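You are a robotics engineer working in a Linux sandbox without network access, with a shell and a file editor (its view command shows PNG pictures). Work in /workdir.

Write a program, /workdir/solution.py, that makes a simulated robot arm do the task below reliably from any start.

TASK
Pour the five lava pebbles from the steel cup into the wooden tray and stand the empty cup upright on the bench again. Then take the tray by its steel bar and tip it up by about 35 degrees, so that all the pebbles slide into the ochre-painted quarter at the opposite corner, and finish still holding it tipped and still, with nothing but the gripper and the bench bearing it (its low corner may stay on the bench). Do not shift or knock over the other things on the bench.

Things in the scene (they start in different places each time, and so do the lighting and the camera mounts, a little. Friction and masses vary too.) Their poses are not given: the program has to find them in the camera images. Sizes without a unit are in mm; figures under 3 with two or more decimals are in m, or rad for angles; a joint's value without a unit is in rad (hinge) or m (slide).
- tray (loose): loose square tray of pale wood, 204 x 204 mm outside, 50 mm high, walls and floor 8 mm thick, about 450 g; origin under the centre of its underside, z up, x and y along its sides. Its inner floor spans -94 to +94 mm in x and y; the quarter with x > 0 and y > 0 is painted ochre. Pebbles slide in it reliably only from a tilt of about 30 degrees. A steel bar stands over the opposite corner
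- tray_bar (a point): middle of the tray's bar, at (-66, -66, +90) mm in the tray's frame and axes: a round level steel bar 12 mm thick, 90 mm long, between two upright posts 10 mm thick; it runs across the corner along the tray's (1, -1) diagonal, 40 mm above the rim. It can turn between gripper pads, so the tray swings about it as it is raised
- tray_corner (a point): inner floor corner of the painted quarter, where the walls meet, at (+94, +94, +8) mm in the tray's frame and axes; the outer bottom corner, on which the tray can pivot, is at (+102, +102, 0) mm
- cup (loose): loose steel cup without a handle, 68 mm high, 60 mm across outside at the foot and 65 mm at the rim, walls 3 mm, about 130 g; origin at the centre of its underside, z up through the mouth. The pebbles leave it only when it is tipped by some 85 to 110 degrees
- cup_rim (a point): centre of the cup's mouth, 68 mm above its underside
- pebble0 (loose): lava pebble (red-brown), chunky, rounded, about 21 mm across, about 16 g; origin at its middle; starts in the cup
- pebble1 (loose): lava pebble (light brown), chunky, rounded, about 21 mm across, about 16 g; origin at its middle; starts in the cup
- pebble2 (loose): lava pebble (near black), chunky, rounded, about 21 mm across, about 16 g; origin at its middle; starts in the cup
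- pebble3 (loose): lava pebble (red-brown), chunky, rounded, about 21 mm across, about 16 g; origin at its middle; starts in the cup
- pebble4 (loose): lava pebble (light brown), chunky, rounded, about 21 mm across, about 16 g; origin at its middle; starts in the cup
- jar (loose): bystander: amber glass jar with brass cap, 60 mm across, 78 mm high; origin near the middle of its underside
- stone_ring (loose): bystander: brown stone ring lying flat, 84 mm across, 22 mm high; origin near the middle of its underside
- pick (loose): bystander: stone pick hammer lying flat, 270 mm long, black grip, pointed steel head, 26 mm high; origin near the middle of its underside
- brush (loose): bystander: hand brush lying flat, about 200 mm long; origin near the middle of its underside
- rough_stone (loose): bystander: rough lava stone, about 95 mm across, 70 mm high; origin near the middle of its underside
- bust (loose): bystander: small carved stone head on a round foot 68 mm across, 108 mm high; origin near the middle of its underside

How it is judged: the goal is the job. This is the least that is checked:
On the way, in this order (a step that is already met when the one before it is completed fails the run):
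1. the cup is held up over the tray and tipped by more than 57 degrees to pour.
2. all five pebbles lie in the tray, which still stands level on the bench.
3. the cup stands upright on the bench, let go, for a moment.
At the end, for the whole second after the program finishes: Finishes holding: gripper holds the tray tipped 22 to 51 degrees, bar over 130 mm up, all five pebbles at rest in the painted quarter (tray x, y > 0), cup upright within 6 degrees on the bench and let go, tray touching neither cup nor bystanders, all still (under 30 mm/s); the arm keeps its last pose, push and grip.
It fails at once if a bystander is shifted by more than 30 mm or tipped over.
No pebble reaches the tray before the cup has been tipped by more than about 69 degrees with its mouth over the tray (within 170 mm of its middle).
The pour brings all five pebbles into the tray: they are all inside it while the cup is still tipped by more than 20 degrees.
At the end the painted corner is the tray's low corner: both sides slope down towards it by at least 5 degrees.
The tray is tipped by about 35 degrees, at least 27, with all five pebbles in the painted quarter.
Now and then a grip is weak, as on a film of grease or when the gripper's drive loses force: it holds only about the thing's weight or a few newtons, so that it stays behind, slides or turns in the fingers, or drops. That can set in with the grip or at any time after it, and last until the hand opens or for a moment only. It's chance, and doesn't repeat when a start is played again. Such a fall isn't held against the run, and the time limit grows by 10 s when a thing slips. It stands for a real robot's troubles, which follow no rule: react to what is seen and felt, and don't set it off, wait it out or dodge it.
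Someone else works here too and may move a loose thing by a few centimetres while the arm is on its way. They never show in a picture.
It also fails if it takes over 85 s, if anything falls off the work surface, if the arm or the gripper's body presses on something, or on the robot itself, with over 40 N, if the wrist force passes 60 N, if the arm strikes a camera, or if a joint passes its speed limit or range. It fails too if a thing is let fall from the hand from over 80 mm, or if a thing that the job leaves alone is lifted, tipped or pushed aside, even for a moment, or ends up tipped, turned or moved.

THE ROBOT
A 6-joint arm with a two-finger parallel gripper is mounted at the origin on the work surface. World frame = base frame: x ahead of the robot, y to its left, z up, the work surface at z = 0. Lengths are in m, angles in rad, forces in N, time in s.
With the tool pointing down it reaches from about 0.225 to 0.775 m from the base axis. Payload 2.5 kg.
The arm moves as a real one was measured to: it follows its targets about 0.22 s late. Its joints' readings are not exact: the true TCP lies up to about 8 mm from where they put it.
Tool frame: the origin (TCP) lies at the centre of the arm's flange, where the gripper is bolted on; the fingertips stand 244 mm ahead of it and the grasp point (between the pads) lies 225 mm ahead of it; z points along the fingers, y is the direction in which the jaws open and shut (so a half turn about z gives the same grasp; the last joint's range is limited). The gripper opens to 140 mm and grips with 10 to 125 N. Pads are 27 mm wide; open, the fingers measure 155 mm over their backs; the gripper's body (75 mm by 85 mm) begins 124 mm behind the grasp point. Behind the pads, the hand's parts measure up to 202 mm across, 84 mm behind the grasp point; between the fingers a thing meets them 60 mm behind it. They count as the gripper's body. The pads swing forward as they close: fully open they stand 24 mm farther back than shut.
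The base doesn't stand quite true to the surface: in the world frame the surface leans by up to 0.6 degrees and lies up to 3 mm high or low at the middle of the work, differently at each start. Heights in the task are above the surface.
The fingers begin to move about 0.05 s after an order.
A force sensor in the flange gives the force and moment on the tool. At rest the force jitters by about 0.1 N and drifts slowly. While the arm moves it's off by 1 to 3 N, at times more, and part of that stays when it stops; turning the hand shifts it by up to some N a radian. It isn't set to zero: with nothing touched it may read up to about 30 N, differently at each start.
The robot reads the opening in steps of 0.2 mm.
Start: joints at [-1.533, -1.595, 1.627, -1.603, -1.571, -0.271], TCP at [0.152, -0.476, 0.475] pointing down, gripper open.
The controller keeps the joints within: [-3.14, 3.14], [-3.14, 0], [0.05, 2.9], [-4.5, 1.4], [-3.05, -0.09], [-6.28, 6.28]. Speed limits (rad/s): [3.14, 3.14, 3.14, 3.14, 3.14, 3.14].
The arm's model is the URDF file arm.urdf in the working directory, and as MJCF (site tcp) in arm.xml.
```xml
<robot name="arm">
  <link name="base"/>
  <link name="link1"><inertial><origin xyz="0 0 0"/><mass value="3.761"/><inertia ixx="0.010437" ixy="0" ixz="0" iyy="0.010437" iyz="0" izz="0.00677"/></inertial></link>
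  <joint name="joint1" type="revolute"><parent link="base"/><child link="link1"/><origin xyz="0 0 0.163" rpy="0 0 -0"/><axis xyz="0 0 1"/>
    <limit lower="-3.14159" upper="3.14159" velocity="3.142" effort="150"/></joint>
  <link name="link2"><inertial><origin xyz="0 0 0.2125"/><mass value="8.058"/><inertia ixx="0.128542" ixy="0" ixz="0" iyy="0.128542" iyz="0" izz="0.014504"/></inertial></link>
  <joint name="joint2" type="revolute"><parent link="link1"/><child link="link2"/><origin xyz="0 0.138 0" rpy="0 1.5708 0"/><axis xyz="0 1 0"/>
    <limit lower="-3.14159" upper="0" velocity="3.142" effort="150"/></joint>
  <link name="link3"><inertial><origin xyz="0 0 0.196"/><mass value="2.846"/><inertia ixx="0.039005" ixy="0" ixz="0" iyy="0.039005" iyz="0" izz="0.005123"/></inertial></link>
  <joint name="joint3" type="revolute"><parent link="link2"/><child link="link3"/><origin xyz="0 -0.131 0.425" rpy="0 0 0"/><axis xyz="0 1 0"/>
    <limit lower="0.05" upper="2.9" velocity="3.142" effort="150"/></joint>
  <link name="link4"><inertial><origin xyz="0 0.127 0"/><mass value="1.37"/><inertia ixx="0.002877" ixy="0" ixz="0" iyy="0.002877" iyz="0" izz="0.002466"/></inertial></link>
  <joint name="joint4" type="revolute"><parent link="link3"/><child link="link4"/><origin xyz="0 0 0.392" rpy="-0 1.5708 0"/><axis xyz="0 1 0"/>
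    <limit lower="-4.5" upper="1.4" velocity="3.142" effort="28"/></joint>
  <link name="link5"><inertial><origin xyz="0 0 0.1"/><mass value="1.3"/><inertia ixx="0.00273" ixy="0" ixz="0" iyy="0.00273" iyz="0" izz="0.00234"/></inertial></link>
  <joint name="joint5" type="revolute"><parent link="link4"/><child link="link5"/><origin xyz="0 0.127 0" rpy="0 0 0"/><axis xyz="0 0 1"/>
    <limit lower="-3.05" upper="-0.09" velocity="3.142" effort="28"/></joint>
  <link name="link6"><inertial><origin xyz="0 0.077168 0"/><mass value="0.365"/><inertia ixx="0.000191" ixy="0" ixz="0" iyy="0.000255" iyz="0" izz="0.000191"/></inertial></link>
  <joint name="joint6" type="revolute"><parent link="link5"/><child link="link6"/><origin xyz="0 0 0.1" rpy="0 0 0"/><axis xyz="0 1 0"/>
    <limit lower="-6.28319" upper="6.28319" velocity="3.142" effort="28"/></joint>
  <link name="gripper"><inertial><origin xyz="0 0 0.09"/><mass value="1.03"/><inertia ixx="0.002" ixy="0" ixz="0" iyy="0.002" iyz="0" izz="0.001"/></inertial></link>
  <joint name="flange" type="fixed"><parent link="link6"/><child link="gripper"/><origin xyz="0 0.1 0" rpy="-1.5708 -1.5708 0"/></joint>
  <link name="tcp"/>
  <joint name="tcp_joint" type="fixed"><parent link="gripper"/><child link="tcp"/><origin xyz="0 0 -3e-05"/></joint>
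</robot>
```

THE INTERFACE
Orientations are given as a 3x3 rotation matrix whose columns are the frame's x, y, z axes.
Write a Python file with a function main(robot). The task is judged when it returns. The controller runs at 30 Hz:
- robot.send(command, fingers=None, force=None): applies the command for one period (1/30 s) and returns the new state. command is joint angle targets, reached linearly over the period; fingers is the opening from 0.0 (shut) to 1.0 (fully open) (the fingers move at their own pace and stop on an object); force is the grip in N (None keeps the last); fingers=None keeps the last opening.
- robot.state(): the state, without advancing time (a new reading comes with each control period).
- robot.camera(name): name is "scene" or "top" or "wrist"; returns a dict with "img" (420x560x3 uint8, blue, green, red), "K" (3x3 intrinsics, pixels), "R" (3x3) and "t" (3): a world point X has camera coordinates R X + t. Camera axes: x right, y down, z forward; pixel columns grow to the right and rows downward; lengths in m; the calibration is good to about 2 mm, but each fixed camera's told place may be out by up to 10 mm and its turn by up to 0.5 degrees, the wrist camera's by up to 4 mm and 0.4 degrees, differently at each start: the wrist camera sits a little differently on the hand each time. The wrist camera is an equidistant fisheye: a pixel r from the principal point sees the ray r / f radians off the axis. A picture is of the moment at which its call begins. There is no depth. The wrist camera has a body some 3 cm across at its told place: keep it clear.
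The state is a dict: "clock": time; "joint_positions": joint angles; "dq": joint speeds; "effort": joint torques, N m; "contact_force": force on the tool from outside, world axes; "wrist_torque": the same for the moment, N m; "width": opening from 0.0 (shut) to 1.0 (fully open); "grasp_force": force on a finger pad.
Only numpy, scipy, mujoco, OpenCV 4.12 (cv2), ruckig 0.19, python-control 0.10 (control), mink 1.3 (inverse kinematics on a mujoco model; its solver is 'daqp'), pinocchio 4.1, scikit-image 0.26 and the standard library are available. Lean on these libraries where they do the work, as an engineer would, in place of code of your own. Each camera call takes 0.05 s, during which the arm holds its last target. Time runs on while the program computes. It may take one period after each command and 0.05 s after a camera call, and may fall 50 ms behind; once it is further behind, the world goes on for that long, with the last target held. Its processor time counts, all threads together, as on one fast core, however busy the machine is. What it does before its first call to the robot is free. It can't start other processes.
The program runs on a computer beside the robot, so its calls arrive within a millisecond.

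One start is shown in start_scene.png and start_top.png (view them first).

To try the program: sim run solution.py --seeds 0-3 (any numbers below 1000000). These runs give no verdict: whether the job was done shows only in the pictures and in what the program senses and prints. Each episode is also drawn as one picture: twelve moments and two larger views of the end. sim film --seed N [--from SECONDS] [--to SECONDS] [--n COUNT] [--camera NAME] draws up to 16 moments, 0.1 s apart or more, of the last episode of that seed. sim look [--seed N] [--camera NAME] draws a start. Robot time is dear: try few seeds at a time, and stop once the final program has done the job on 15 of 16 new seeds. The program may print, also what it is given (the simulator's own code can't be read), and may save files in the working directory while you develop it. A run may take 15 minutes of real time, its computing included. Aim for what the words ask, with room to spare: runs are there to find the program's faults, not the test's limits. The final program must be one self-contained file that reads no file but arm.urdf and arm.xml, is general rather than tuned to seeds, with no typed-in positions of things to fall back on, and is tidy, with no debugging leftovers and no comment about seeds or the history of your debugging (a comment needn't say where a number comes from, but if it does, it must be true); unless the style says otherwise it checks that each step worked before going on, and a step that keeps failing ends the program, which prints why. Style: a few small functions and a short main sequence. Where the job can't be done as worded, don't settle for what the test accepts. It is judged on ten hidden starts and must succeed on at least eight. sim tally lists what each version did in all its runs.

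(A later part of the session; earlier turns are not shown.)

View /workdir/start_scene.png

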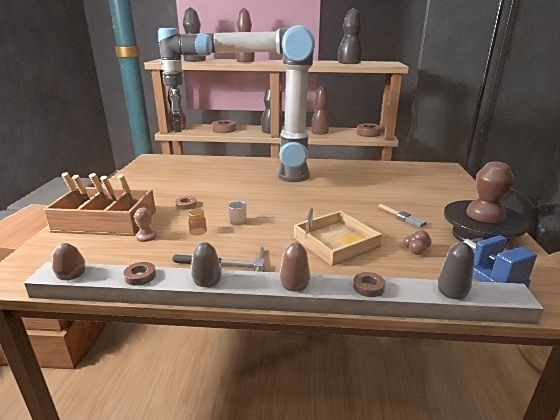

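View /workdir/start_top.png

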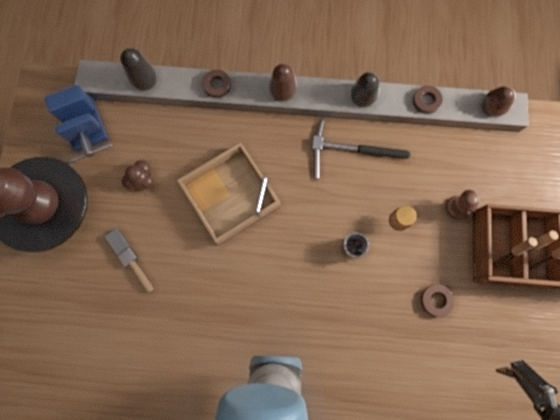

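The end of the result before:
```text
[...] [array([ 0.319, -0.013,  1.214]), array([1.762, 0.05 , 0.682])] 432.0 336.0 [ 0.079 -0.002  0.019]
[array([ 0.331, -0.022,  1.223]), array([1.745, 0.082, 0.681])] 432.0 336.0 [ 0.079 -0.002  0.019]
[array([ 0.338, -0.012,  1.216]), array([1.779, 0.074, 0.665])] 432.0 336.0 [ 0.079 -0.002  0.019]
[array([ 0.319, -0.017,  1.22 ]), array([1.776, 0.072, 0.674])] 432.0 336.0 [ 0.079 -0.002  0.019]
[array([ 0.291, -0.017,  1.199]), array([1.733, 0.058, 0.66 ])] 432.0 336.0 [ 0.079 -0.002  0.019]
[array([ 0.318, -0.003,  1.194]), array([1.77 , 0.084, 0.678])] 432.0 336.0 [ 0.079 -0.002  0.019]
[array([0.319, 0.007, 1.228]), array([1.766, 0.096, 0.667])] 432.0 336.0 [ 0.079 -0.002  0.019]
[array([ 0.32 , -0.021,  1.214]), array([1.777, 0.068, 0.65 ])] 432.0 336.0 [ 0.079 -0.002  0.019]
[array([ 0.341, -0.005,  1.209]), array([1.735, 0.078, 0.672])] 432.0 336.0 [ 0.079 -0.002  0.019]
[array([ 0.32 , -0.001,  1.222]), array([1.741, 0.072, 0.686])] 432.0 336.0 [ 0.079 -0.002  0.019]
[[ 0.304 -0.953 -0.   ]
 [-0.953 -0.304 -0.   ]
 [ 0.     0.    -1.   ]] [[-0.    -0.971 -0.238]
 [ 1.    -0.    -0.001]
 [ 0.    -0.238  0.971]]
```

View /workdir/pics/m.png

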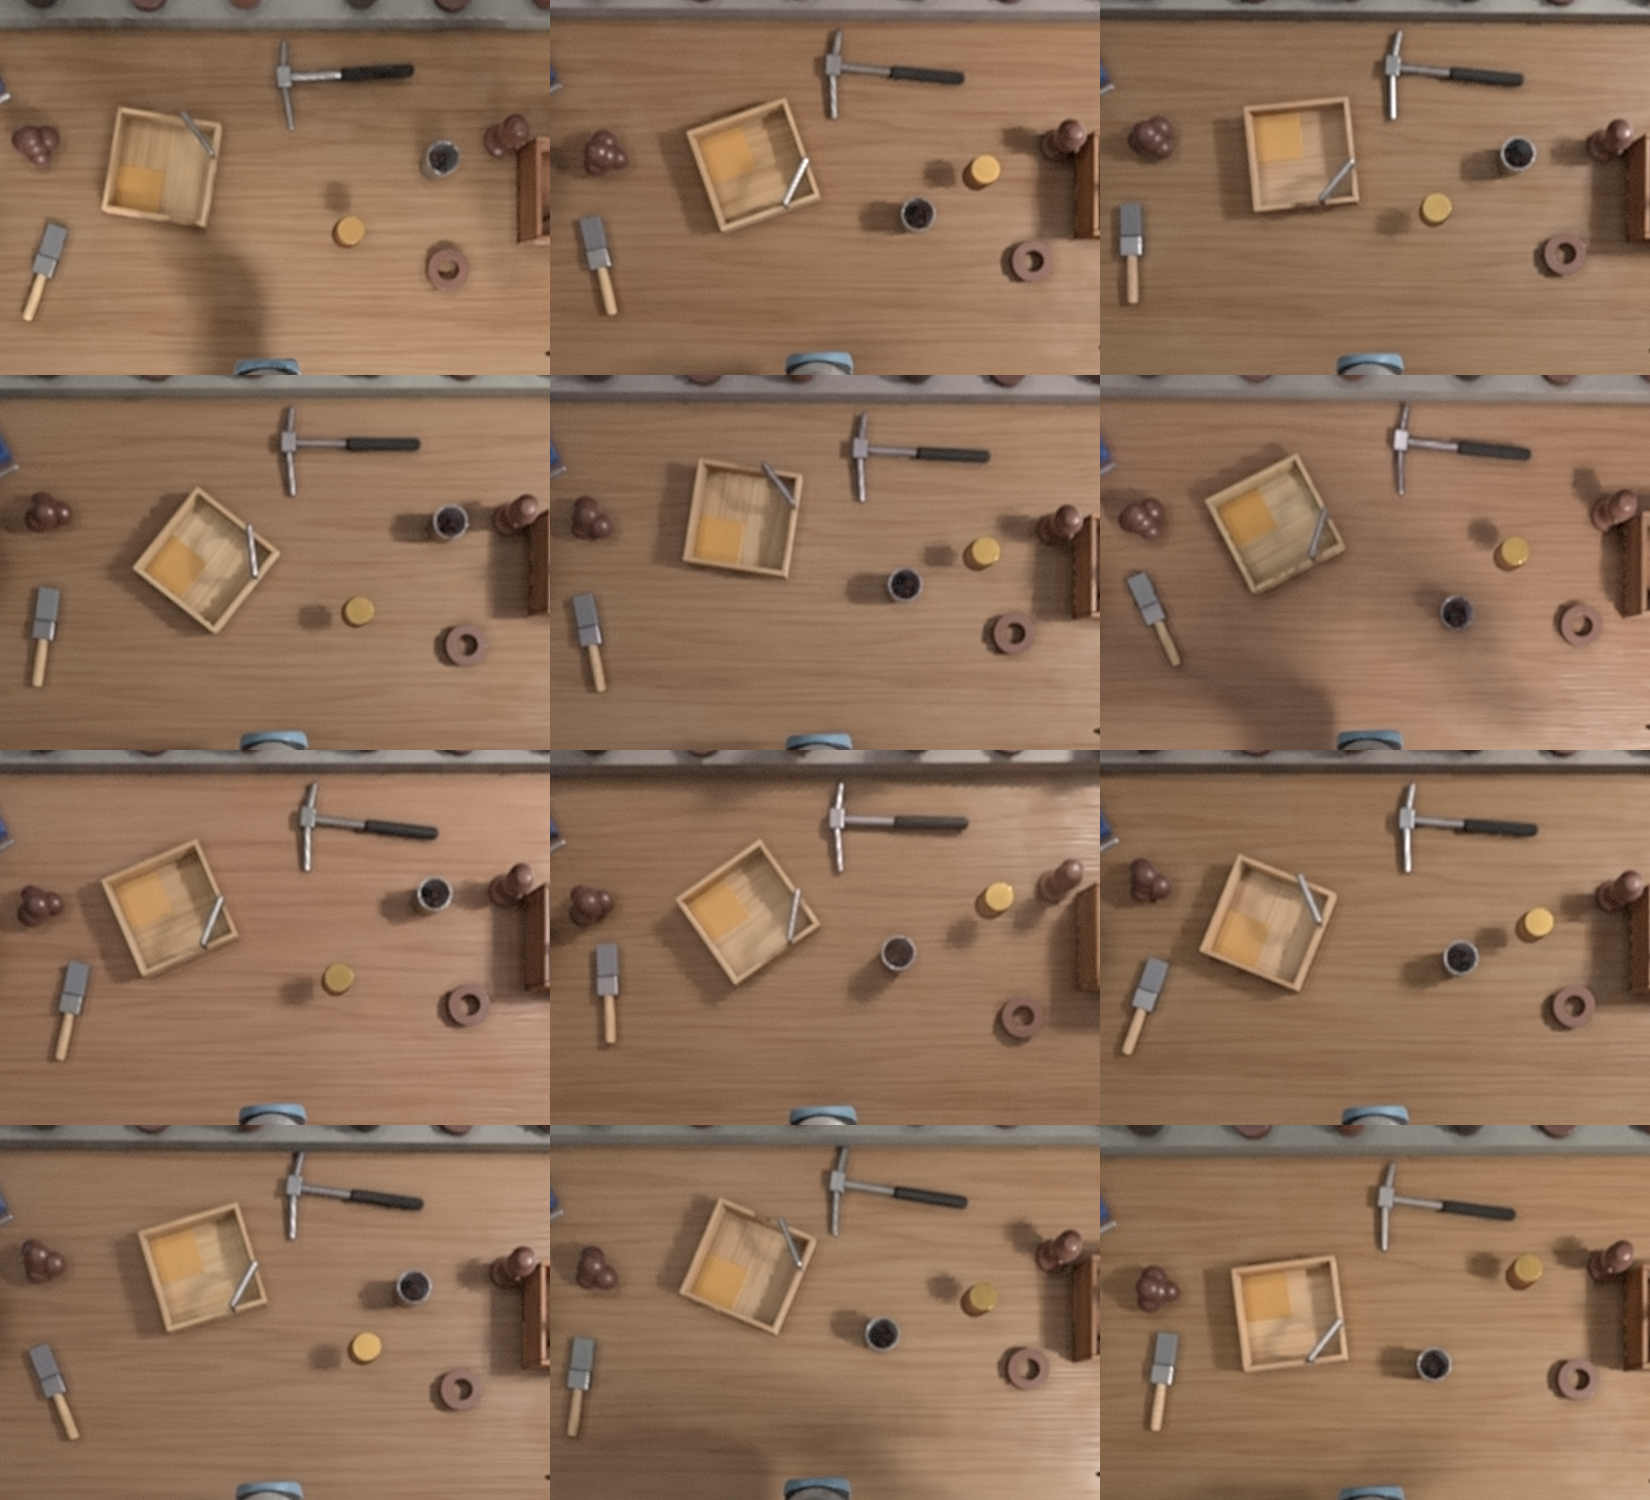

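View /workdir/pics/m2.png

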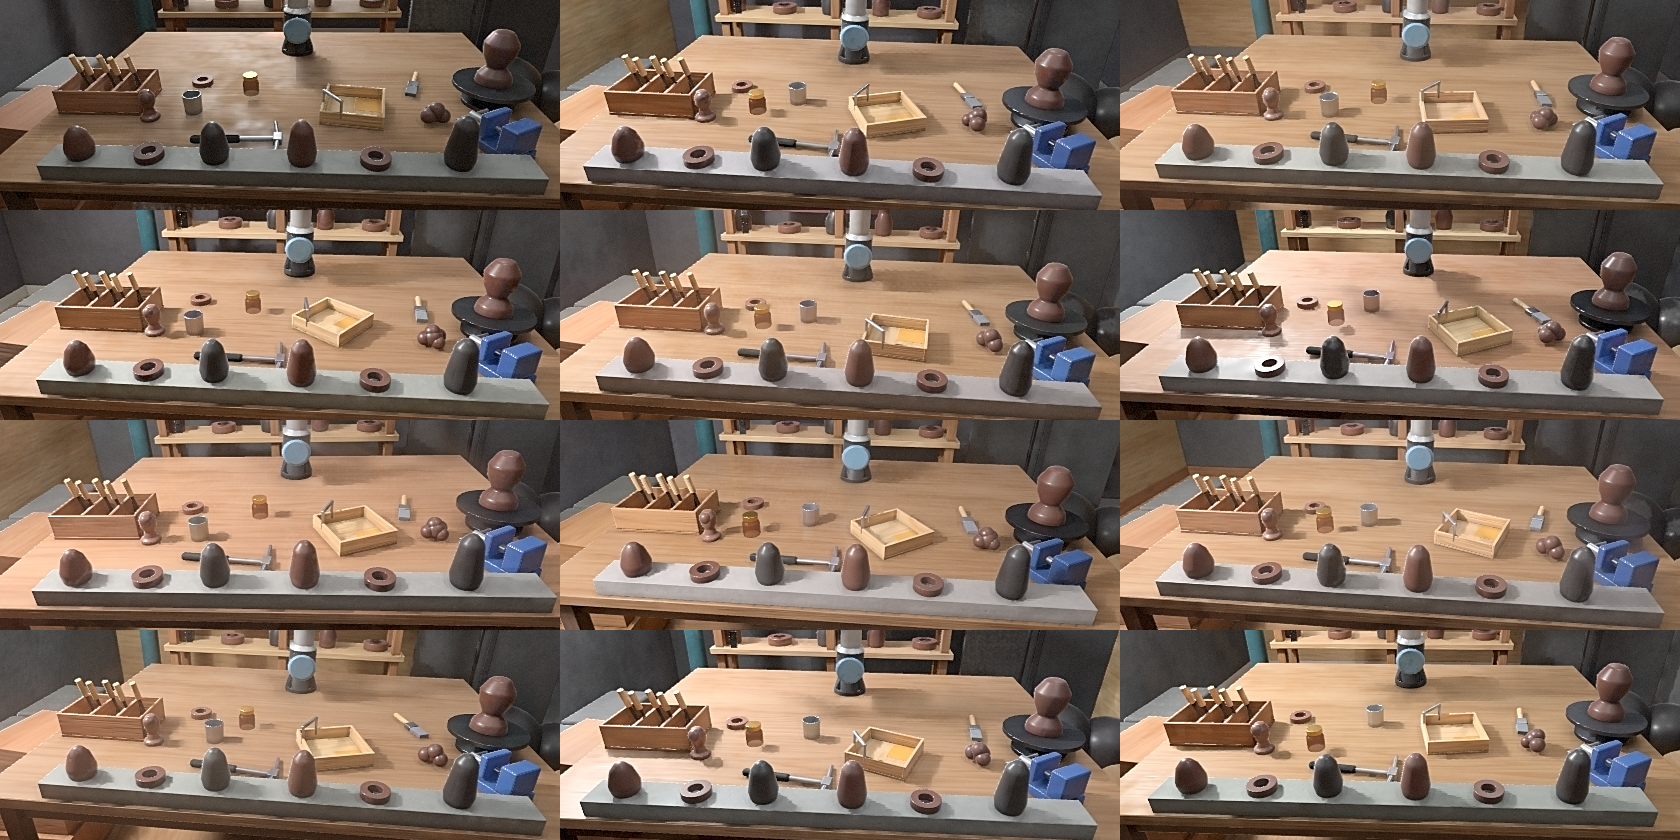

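```bash
cd /workdir; cat > vis.py <<'E'
import cv2, numpy as np
from scipy.spatial.transform import Rotation
cv2.setNumThreads(1)
UP=np.array([0,0,1.])
def rot(v): return cv2.Rodrigues(np.asarray(v,float))[0]
def pose(R,p):
    T=np.eye(4); T[:3,:3]=R; T[:3,3]=p; return T
def apply(T,P): return P@T[:3,:3].T+T[:3,3]
def project(view,P):
    c=P@view['R'].T+view['t']
    if view.get('fisheye'):
        r=np.maximum(np.hypot(c[...,0],c[...,1]),1e-9); s=np.arctan2(r,c[...,2])/r
    else: s=1/c[...,2]
    return c[...,:2]*(s*view['K'][0,0])[...,None]+view['K'][:2,2]
def sample(img,uv):
    return cv2.remap(img,uv.astype('f4'),None,cv2.INTER_LINEAR,borderMode=cv2.BORDER_REPLICATE)
def grid(c,half,z,step):
    X,Y=np.meshgrid(np.arange(-half[0],half[0]+1e-6,step)+c[0],np.arange(-half[1],half[1]+1e-6,step)+c[1],indexing='ij')
    return np.dstack([X,Y,np.full_like(X,z)])
def flat(view,G): return sample(view['img'],project(view,G)).astype('f4')+1
def coarse_cup(view):
    step=.002; G=grid((.52,0),(.28,.52),.068,step); im=flat(view,G)
    warm=(im[...,2]-im[...,0])/im.sum(2)
    grey=np.clip(1.6-2*warm/np.median(warm),0,1)
    k=grid((0,0),(.056,.056),0,step); r=np.hypot(k[...,0],k[...,1]); a=np.arctan2(k[...,1],k[...,0])
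    mean=lambda m: cv2.filter2D(grey,-1,(m/m.sum()).astype('f4'))
    sec=((a+np.pi)/(np.pi/4)).astype(int)%8
    score=np.min([mean((r>.024)&(r<.033)&(sec==s)) for s in range(8)],0)+mean((r>.024)&(r<.033))-2*mean((r>.042)&(r<.055))
    i=np.unravel_index(score.argmax(),score.shape)
    s2=score.copy(); s2[np.linalg.norm(G-G[i],axis=2)<.05]=-9
    return G[i],score[i],s2.max()
def coarse_tray(view):
    step=.003; G=grid((.52,0),(.3,.52),.05,step); im=flat(view,G)
    L=np.log(im.sum(2)); ridge=np.clip(cv2.GaussianBlur(L,(0,0),.7)-cv2.GaussianBlur(L,(0,0),2.5),-.06,.06)
    sat=(im[...,2]-im[...,0])/im.sum(2)
    k=grid((0,0),(.147,.147),0,step); best=[]
    for yaw in np.radians(np.arange(0,90,3)):
        q=k@rot(UP*yaw); d=np.abs(q[...,:2]).max(2)
        m=np.exp(-((d-.098)/.004)**2)
        s=cv2.filter2D(ridge,-1,(m/m.sum()).astype('f4'))
        i=np.unravel_index(s.argmax(),s.shape); best.append((s[i],yaw,G[i]))
    s,yaw,p=max(best,key=lambda b:b[0])
    Ts=[pose(rot(UP*(yaw+j*np.pi/2)),p*[1,1,0]) for j in range(4)]
    o=[]
    for T in Ts:
        c=flat(view,apply(T,grid((.047,.047),(.03,.03),.008,.004))); o.append(np.median((c[...,2]-c[...,0])/c.sum(2)))
    return Ts[int(np.argmax(o))],s,np.sort(o),max(b[0] for b in best if np.linalg.norm(b[2]-p)>.03)
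if __name__=='__main__':
    import pickle,glob,time
    np.set_printoptions(precision=3,suppress=True,linewidth=150)
    for f in sorted(glob.glob('data/s_*')):
        d=pickle.load(open(f,'rb')); t=time.time()
        c=coarse_cup(d['top']); t1=time.time(); T,s,o,s2=coarse_tray(d['top'])
        print(c[0],'%.2f %.2f'%c[1:],T[:3,3],round(np.degrees(np.arctan2(T[1,0],T[0,0]))+45),'%.3f %.3f'%(s,s2),o,'%.2f %.2f'%(t1-t,time.time()-t1))
E
python3 vis.py
```

```text
[ 0.576 -0.324  0.068] 1.49 0.30 [0.562 0.224 0.   ] 126 0.052 0.022 [0.152 0.156 0.172 0.254] 0.10 0.11
[ 0.466 -0.18   0.068] 1.24 0.35 [0.568 0.14  0.   ] 63 0.051 0.025 [0.159 0.174 0.197 0.247] 0.08 0.17
[ 0.584 -0.276  0.068] 1.75 0.43 [0.589 0.146 0.   ] 51 0.051 0.025 [0.138 0.142 0.163 0.228] 0.15 0.21
[ 0.598 -0.338  0.068] 1.24 0.34 [0.526 0.134 0.   ] 96 0.055 0.026 [0.139 0.145 0.152 0.244] 0.16 0.21
[ 0.476 -0.154  0.068] 1.33 0.31 [0.613 0.161 0.   ] 126 0.053 0.027 [0.152 0.154 0.157 0.249] 0.16 0.21
[ 0.422 -0.158  0.068] 1.15 0.30 [0.598 0.197 0.   ] 72 0.051 0.023 [0.132 0.133 0.141 0.263] 0.15 0.21
[ 0.604 -0.308  0.068] 1.42 0.32 [0.58  0.206 0.   ] 69 0.050 0.022 [0.144 0.162 0.177 0.218] 0.14 0.21
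[ 0.49  -0.14   0.068] 1.17 0.37 [0.574 0.152 0.   ] 81 0.050 0.033 [0.137 0.142 0.159 0.231] 0.15 0.21
[ 0.48  -0.166  0.068] 1.84 0.33 [0.553 0.209 0.   ] 114 0.054 0.022 [0.141 0.147 0.154 0.229] 0.15 0.21
[ 0.57  -0.268  0.068] 1.33 0.31 [0.613 0.143 0.   ] 63 0.048 0.023 [0.141 0.154 0.156 0.229] 0.15 0.21
[ 0.478 -0.11   0.068] 1.43 0.32 [0.616 0.152 0.   ] 111 0.048 0.021 [0.145 0.156 0.156 0.244] 0.15 0.21
[ 0.418 -0.114  0.068] 1.46 0.60 [0.52  0.167 0.   ] 51 0.051 0.022 [0.147 0.156 0.164 0.244] 0.15 0.21
```

```bash
cd /workdir; cat > mot.py <<'E'
import mink, mujoco, ruckig
from scipy.interpolate import CubicSpline
DT=1/30
class Arm:
    def __init__(s,robot):
        s.robot=robot
        s.cfg=mink.Configuration(mujoco.MjModel.from_xml_path('arm.xml'))
        s.task=mink.FrameTask('tcp','site',1.,.3)
        s.state=robot.state(); s.q=np.array(s.state['joint_positions'])
    def fk(s,q):
        s.cfg.update(q); return s.cfg.get_transform_frame_to_world('tcp','site').as_matrix()
    def ik(s,T,q):
        s.cfg.update(q); s.task.set_target(mink.SE3.from_matrix(T))
        for _ in range(30):
            v=mink.solve_ik(s.cfg,[s.task],1.,'daqp',damping=1e-6)
            s.cfg.integrate_inplace(v/max(1,np.abs(v).max()/.4),1.)
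            if np.abs(v).max()<3e-3: break
        if np.abs(s.task.compute_error(s.cfg)).max()>1e-3: raise RuntimeError('unreachable')
        return s.cfg.q
    def step(s,q=None,**k):
        if q is not None: s.q=q
        s.state=s.robot.send(s.q,**k)
    def wait(s,t,**k):
        for _ in range(round(t/DT)): s.step(**k)
    def follow(s,poses,speed=1.,acc=2.):
        qs=[s.q]
        for T in poses: qs.append(s.ik(T,qs[-1]))
        u=np.r_[0,np.cumsum(np.abs(np.diff(qs,axis=0)).max(1)+1e-6)]
        sp=CubicSpline(u,qs)
        i=ruckig.InputParameter(1); i.target_position=[u[-1]]; i.max_velocity=[speed]; i.max_acceleration=[acc]; i.max_jerk=[acc*6]
        tr=ruckig.Trajectory(1); ruckig.Ruckig(1).calculate(i,tr)
        for t in np.arange(DT,tr.duration+DT,DT): s.step(sp(tr.at_time(min(t,tr.duration))[0][0]))
    def move(s,T,**k):
        A=s.fk(s.q); w=Rotation.from_matrix(T[:3,:3]@A[:3,:3].T).as_rotvec()
        s.follow([pose(rot(w*f)@A[:3,:3],A[:3,3]+0) @np.eye(4) if 0 else hand(rot(w*f)@A[:3,:3],apply(A,UP*.22)*(1-f)+f*apply(T,UP*.22)) for f in np.linspace(0,1,9)[1:]],**k)
def hand(R,p): return pose(R,p-R[:,2]*.22)
def lean(az,a): return rot(UP*az)@rot([0,-a,0])@np.diag([1.,-1,-1])
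E
cat > rec.py <<'E'

import pickle, time as _time
class Rec:
    def __init__(s,r): s.r=r; s.log=[]; s.views=[]
    def state(s): return s.r.state()
    def send(s,c,fingers=None,force=None):
        st=s.r.send(c,fingers=fingers,force=force); s.log.append(dict(st,cmd=np.array(c))); return st
    def camera(s,n):
        st=s.r.state(); v=s.r.camera(n); s.views.append(dict(v,name=n,state=st,fisheye=n=='wrist')); return v
_main=main
def main(robot):
    r=Rec(robot)
    try: _main(r)
    finally:
        f='data/r_%d.pkl'%(int(_time.time()*1000)%10**8); pickle.dump((r.log,r.views),open(f,'wb')); print(f)
E
cat > ex.py <<'E'
def main(robot):
    np.set_printoptions(precision=3,suppress=True,linewidth=150)
    arm=Arm(robot); v=robot.camera('top')
    c=coarse_cup(v)[0]*[1,1,0]; T=coarse_tray(v)[0]
    def snap(tag):
        arm.wait(.5); [robot.camera(n) for n in('wrist','top','scene')]; s=arm.state
        print(tag,round(s['clock'],1),s['joint_positions'],s['contact_force'],s['wrist_torque'],round(s['width'],3),round(s['grasp_force'],1))
    a=np.radians(58); az=np.radians(45); R=lean(az,a); d=np.array([np.cos(az),np.sin(az),0])
    arm.move(hand(R,c+UP*.15-.04*d)); snap('hover')
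    arm.move(hand(R,c+UP*.038),speed=.5); snap('down')
    arm.wait(1.,fingers=0,force=50); snap('closed')
    arm.move(hand(R,c+UP*.13),speed=.5); snap('up')
    dg=T[:3,:3]@[1,1,0]/2**.5; az2=np.arctan2(dg[1],dg[0]); p=T[:3,3]+UP*.13
    arm.move(hand(lean(az2,a),p)); snap('over')
    arm.move(hand(lean(az2,a-np.radians(65)),p-UP*.025)); snap('65')
    arm.move(hand(lean(az2,a-np.radians(122)),p-UP*.025),speed=.5); snap('122')
    arm.move(hand(lean(az2,a),p)); 
    arm.move(hand(R,c+UP*.13)); snap('back')
    arm.move(hand(R,c+UP*.038),speed=.4); snap('down')
    arm.wait(1.,fingers=1); arm.move(hand(R,c+UP*.17-.04*d)); snap('rel')
    b=apply(T,np.array([-.066,-.066,.09])); Rb=lean(az2-np.pi/2,0)
    arm.wait(.1,fingers=.45); arm.move(hand(Rb,b+UP*.09)); snap('bar hover')
    arm.move(hand(Rb,b+UP*.002),speed=.4); snap('bar')
    arm.wait(1.,fingers=0,force=80); snap('closed')
    pv=apply(T,np.array([.102,.102,0])); ax=np.cross(UP,dg); H=arm.fk(arm.q)
    arm.follow([pose(rot(ax*t),pv-rot(ax*t)@pv)@H for t in np.radians(np.linspace(0,35,8)[1:])],speed=.4); snap('tip')
    snap('tip')
E
sed '/^if __name__/,$d' vis.py > v_.py; cat v_.py mot.py ex.py rec.py > dev.py; sim run dev.py --seeds 0-1
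```

```text
seed 0: ran (40.44 s, 0.11 s of it while the program computed)
  peaks (forces smoothed over 0.04 s; joint_speed as a share of its limit): {'wrist_N': 8.33, 'joint_speed': 0.32}
  printed:
    hover 3.3 [-1.158 -1.165  1.653 -1.531 -0.66  -2.205] [ -3.195  -0.664 -20.576] [-1.737  1.507  0.074] 1.0 0.0
    down 5.1 [-1.095 -1.016  1.785 -1.887 -0.63  -2.113] [ -3.432  -0.843 -20.484] [-1.754  1.51   0.1  ] 1.0 0.0
    closed 6.7 [-1.095 -1.016  1.785 -1.887 -0.63  -2.113] [ -3.576  -0.672 -17.467] [-1.173  1.087  0.089] 0.449 50.0
    up 8.2 [-1.095 -1.151  1.71  -1.677 -0.631 -2.113] [ -3.16   -0.438 -22.509] [-2.151  1.902  0.093] 0.449 50.4
    over 10.8 [-0.476 -1.403  2.33  -2.811 -0.591 -1.198] [ -3.415  -1.537 -22.247] [-2.348  1.661  0.09 ] 0.448 50.8
    65 13.2 [ 0.068 -1.2    1.534 -1.821 -1.66  -0.818] [ -5.681  -4.901 -14.215] [ 0.009 -0.116  0.063] 0.448 50.8
    122 17.1 [ 0.29  -0.333  0.257 -0.459 -2.103 -0.292] [-3.435 -1.364 -7.146] [ 1.676 -1.43  -0.032] 0.448 51.2
    back 22.8 [-1.094 -1.151  1.71  -1.677 -0.631 -2.113] [ -3.008  -0.364 -22.217] [-1.993  1.752  0.088] 0.448 51.2
    down 24.3 [-1.094 -1.016  1.785 -1.887 -0.629 -2.113] [ -2.9     1.325 -12.533] [0.012 0.286 0.473] 0.448 51.1
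    rel 27.1 [-1.158 -1.186  1.627 -1.484 -0.66  -2.206] [ -3.112  -0.682 -21.055] [-1.761  1.495  0.083] 1.0 0.0
    bar hover 31.3 [-0.115 -1.486  1.709 -1.794 -1.571  0.565] [ -0.913   7.257 -13.913] [0.132 0.152 0.062] 0.449 0.0
    bar 32.9 [-0.115 -1.416  1.867 -2.022 -1.571  0.565] [ -1.684   7.448 -12.757] [0.145 0.168 0.076] 0.449 0.0
    closed 34.6 [-0.115 -1.416  1.867 -2.023 -1.571  0.565] [ -0.201   7.747 -10.499] [ 0.097 -0.164 -0.064] 0.057 79.9
    tip 38.3 [ 0.214 -0.873  0.788 -0.987 -1.938  0.989] [ -1.74    5.701 -18.415] [ 1.392 -1.098 -0.044] 0.057 79.4
    tip 39.0 [ 0.214 -0.872  0.788 -0.987 -1.938  0.989] [ -1.813   6.024 -18.607] [ 1.416 -1.108 -0.045] 0.057 79.4
    data/r_17691456.pkl
seed 1: ran (36.36 s, 0.12 s of it while the program computed)
  peaks (forces smoothed over 0.04 s; joint_speed as a share of its limit): {'wrist_N': 10.79, 'joint_speed': 0.32}
  printed:
    hover 3.3 [-1.199 -1.089  1.526 -1.436 -0.682 -2.262] [-5.175 -1.453 -0.642] [-1.15   1.08   0.012] 1.0 0.0
    down 5.1 [-1.141 -0.96   1.667 -1.77  -0.652 -2.182] [-4.781 -1.996  0.213] [-1.138  1.086  0.011] 1.0 0.0
    closed 6.7 [-1.141 -0.96   1.667 -1.771 -0.651 -2.181] [-5.19  -1.752  3.903] [-0.345  0.532  0.102] 0.451 49.9
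    up 8.2 [-1.141 -1.083  1.591 -1.57  -0.652 -2.182] [-4.55  -1.875 -2.775] [-1.579  1.539  0.009] 0.451 50.4
    over 10.6 [-0.181 -0.885  1.187 -1.015 -0.946 -2.673] [-3.733 -4.715 -2.759] [-1.788 -1.355  0.07 ] 0.451 50.4
    65 13.0 [ 0.216 -1.283  1.684 -2.02  -1.682 -1.986] [-8.552  1.779 -5.779] [0.212 0.272 0.113] 0.451 50.6
    122 16.0 [ 0.636 -1.039  1.844 -2.36  -2.687 -1.554] [ -9.268   1.966 -13.613] [1.703 1.445 0.04 ] 0.449 50.4
    back 21.1 [-1.14  -1.083  1.591 -1.569 -0.652 -2.182] [-4.55  -1.501 -2.235] [-1.43   1.386  0.016] 0.449 50.5
    down 22.7 [-1.14  -0.961  1.667 -1.77  -0.65  -2.181] [-4.766  1.533 10.027] [ 1.196 -0.526  0.508] 0.449 50.2
    rel 25.4 [-1.199 -1.108  1.5   -1.391 -0.682 -2.263] [-4.7   -1.214 -0.776] [-1.155  1.1    0.022] 1.0 0.0
    bar hover 28.5 [ 0.023 -1.251  1.421 -1.741 -1.571 -0.605] [ 1.549  1.584 -3.362] [-0.051  0.059  0.019] 0.449 0.0
    bar 30.1 [ 0.023 -1.194  1.576 -1.953 -1.571 -0.605] [ 0.955  2.327 -3.042] [-0.037  0.062  0.037] 0.449 0.0
    closed 31.7 [ 0.023 -1.194  1.576 -1.954 -1.571 -0.605] [2.041 3.172 0.288] [-0.018 -0.221  0.146] 0.053 78.8
    tip 34.3 [ 0.461 -1.338  1.635 -1.983 -2.171 -0.204] [ 0.156  4.037 -9.352] [1.323 1.172 0.065] 0.053 77.9
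    tip 34.9 [ 0.461 -1.338  1.635 -1.983 -2.171 -0.203] [-0.047  4.075 -9.158] [1.323 1.169 0.057] 0.053 77.9
    data/r_17687682.pkl
seed 0 drawn, picture: /workdir/pics/film_14_0.png
seed 1 drawn, picture: /workdir/pics/film_14_1.png
2 run
```

View /workdir/pics/film_14_0.png

```bash
cd /workdir; cat > show.py <<'E'
import pickle,sys,cv2,numpy as np
log,V=pickle.load(open(sys.argv[1],'rb')); name=sys.argv[2]
ims=[cv2.putText(v['img'].copy(),'%d t=%.1f'%(i,v['state']['clock']),(5,20),0,.6,(255,255,255),2) for i,v in enumerate(V) if v['name']==name]
if len(sys.argv)>3: ims=eval('ims[%s]'%sys.argv[3])
while len(ims)%4: ims.append(ims[0]*0)
cv2.imwrite('pics/v_%s.png'%name,np.vstack([np.hstack(ims[i:i+4]) for i in range(0,len(ims),4)]))
E
python3 show.py data/r_17691456.pkl wrist;python3 show.py data/r_17691456.pkl top
```

View /workdir/pics/v_wrist.png

View /workdir/pics/v_top.png

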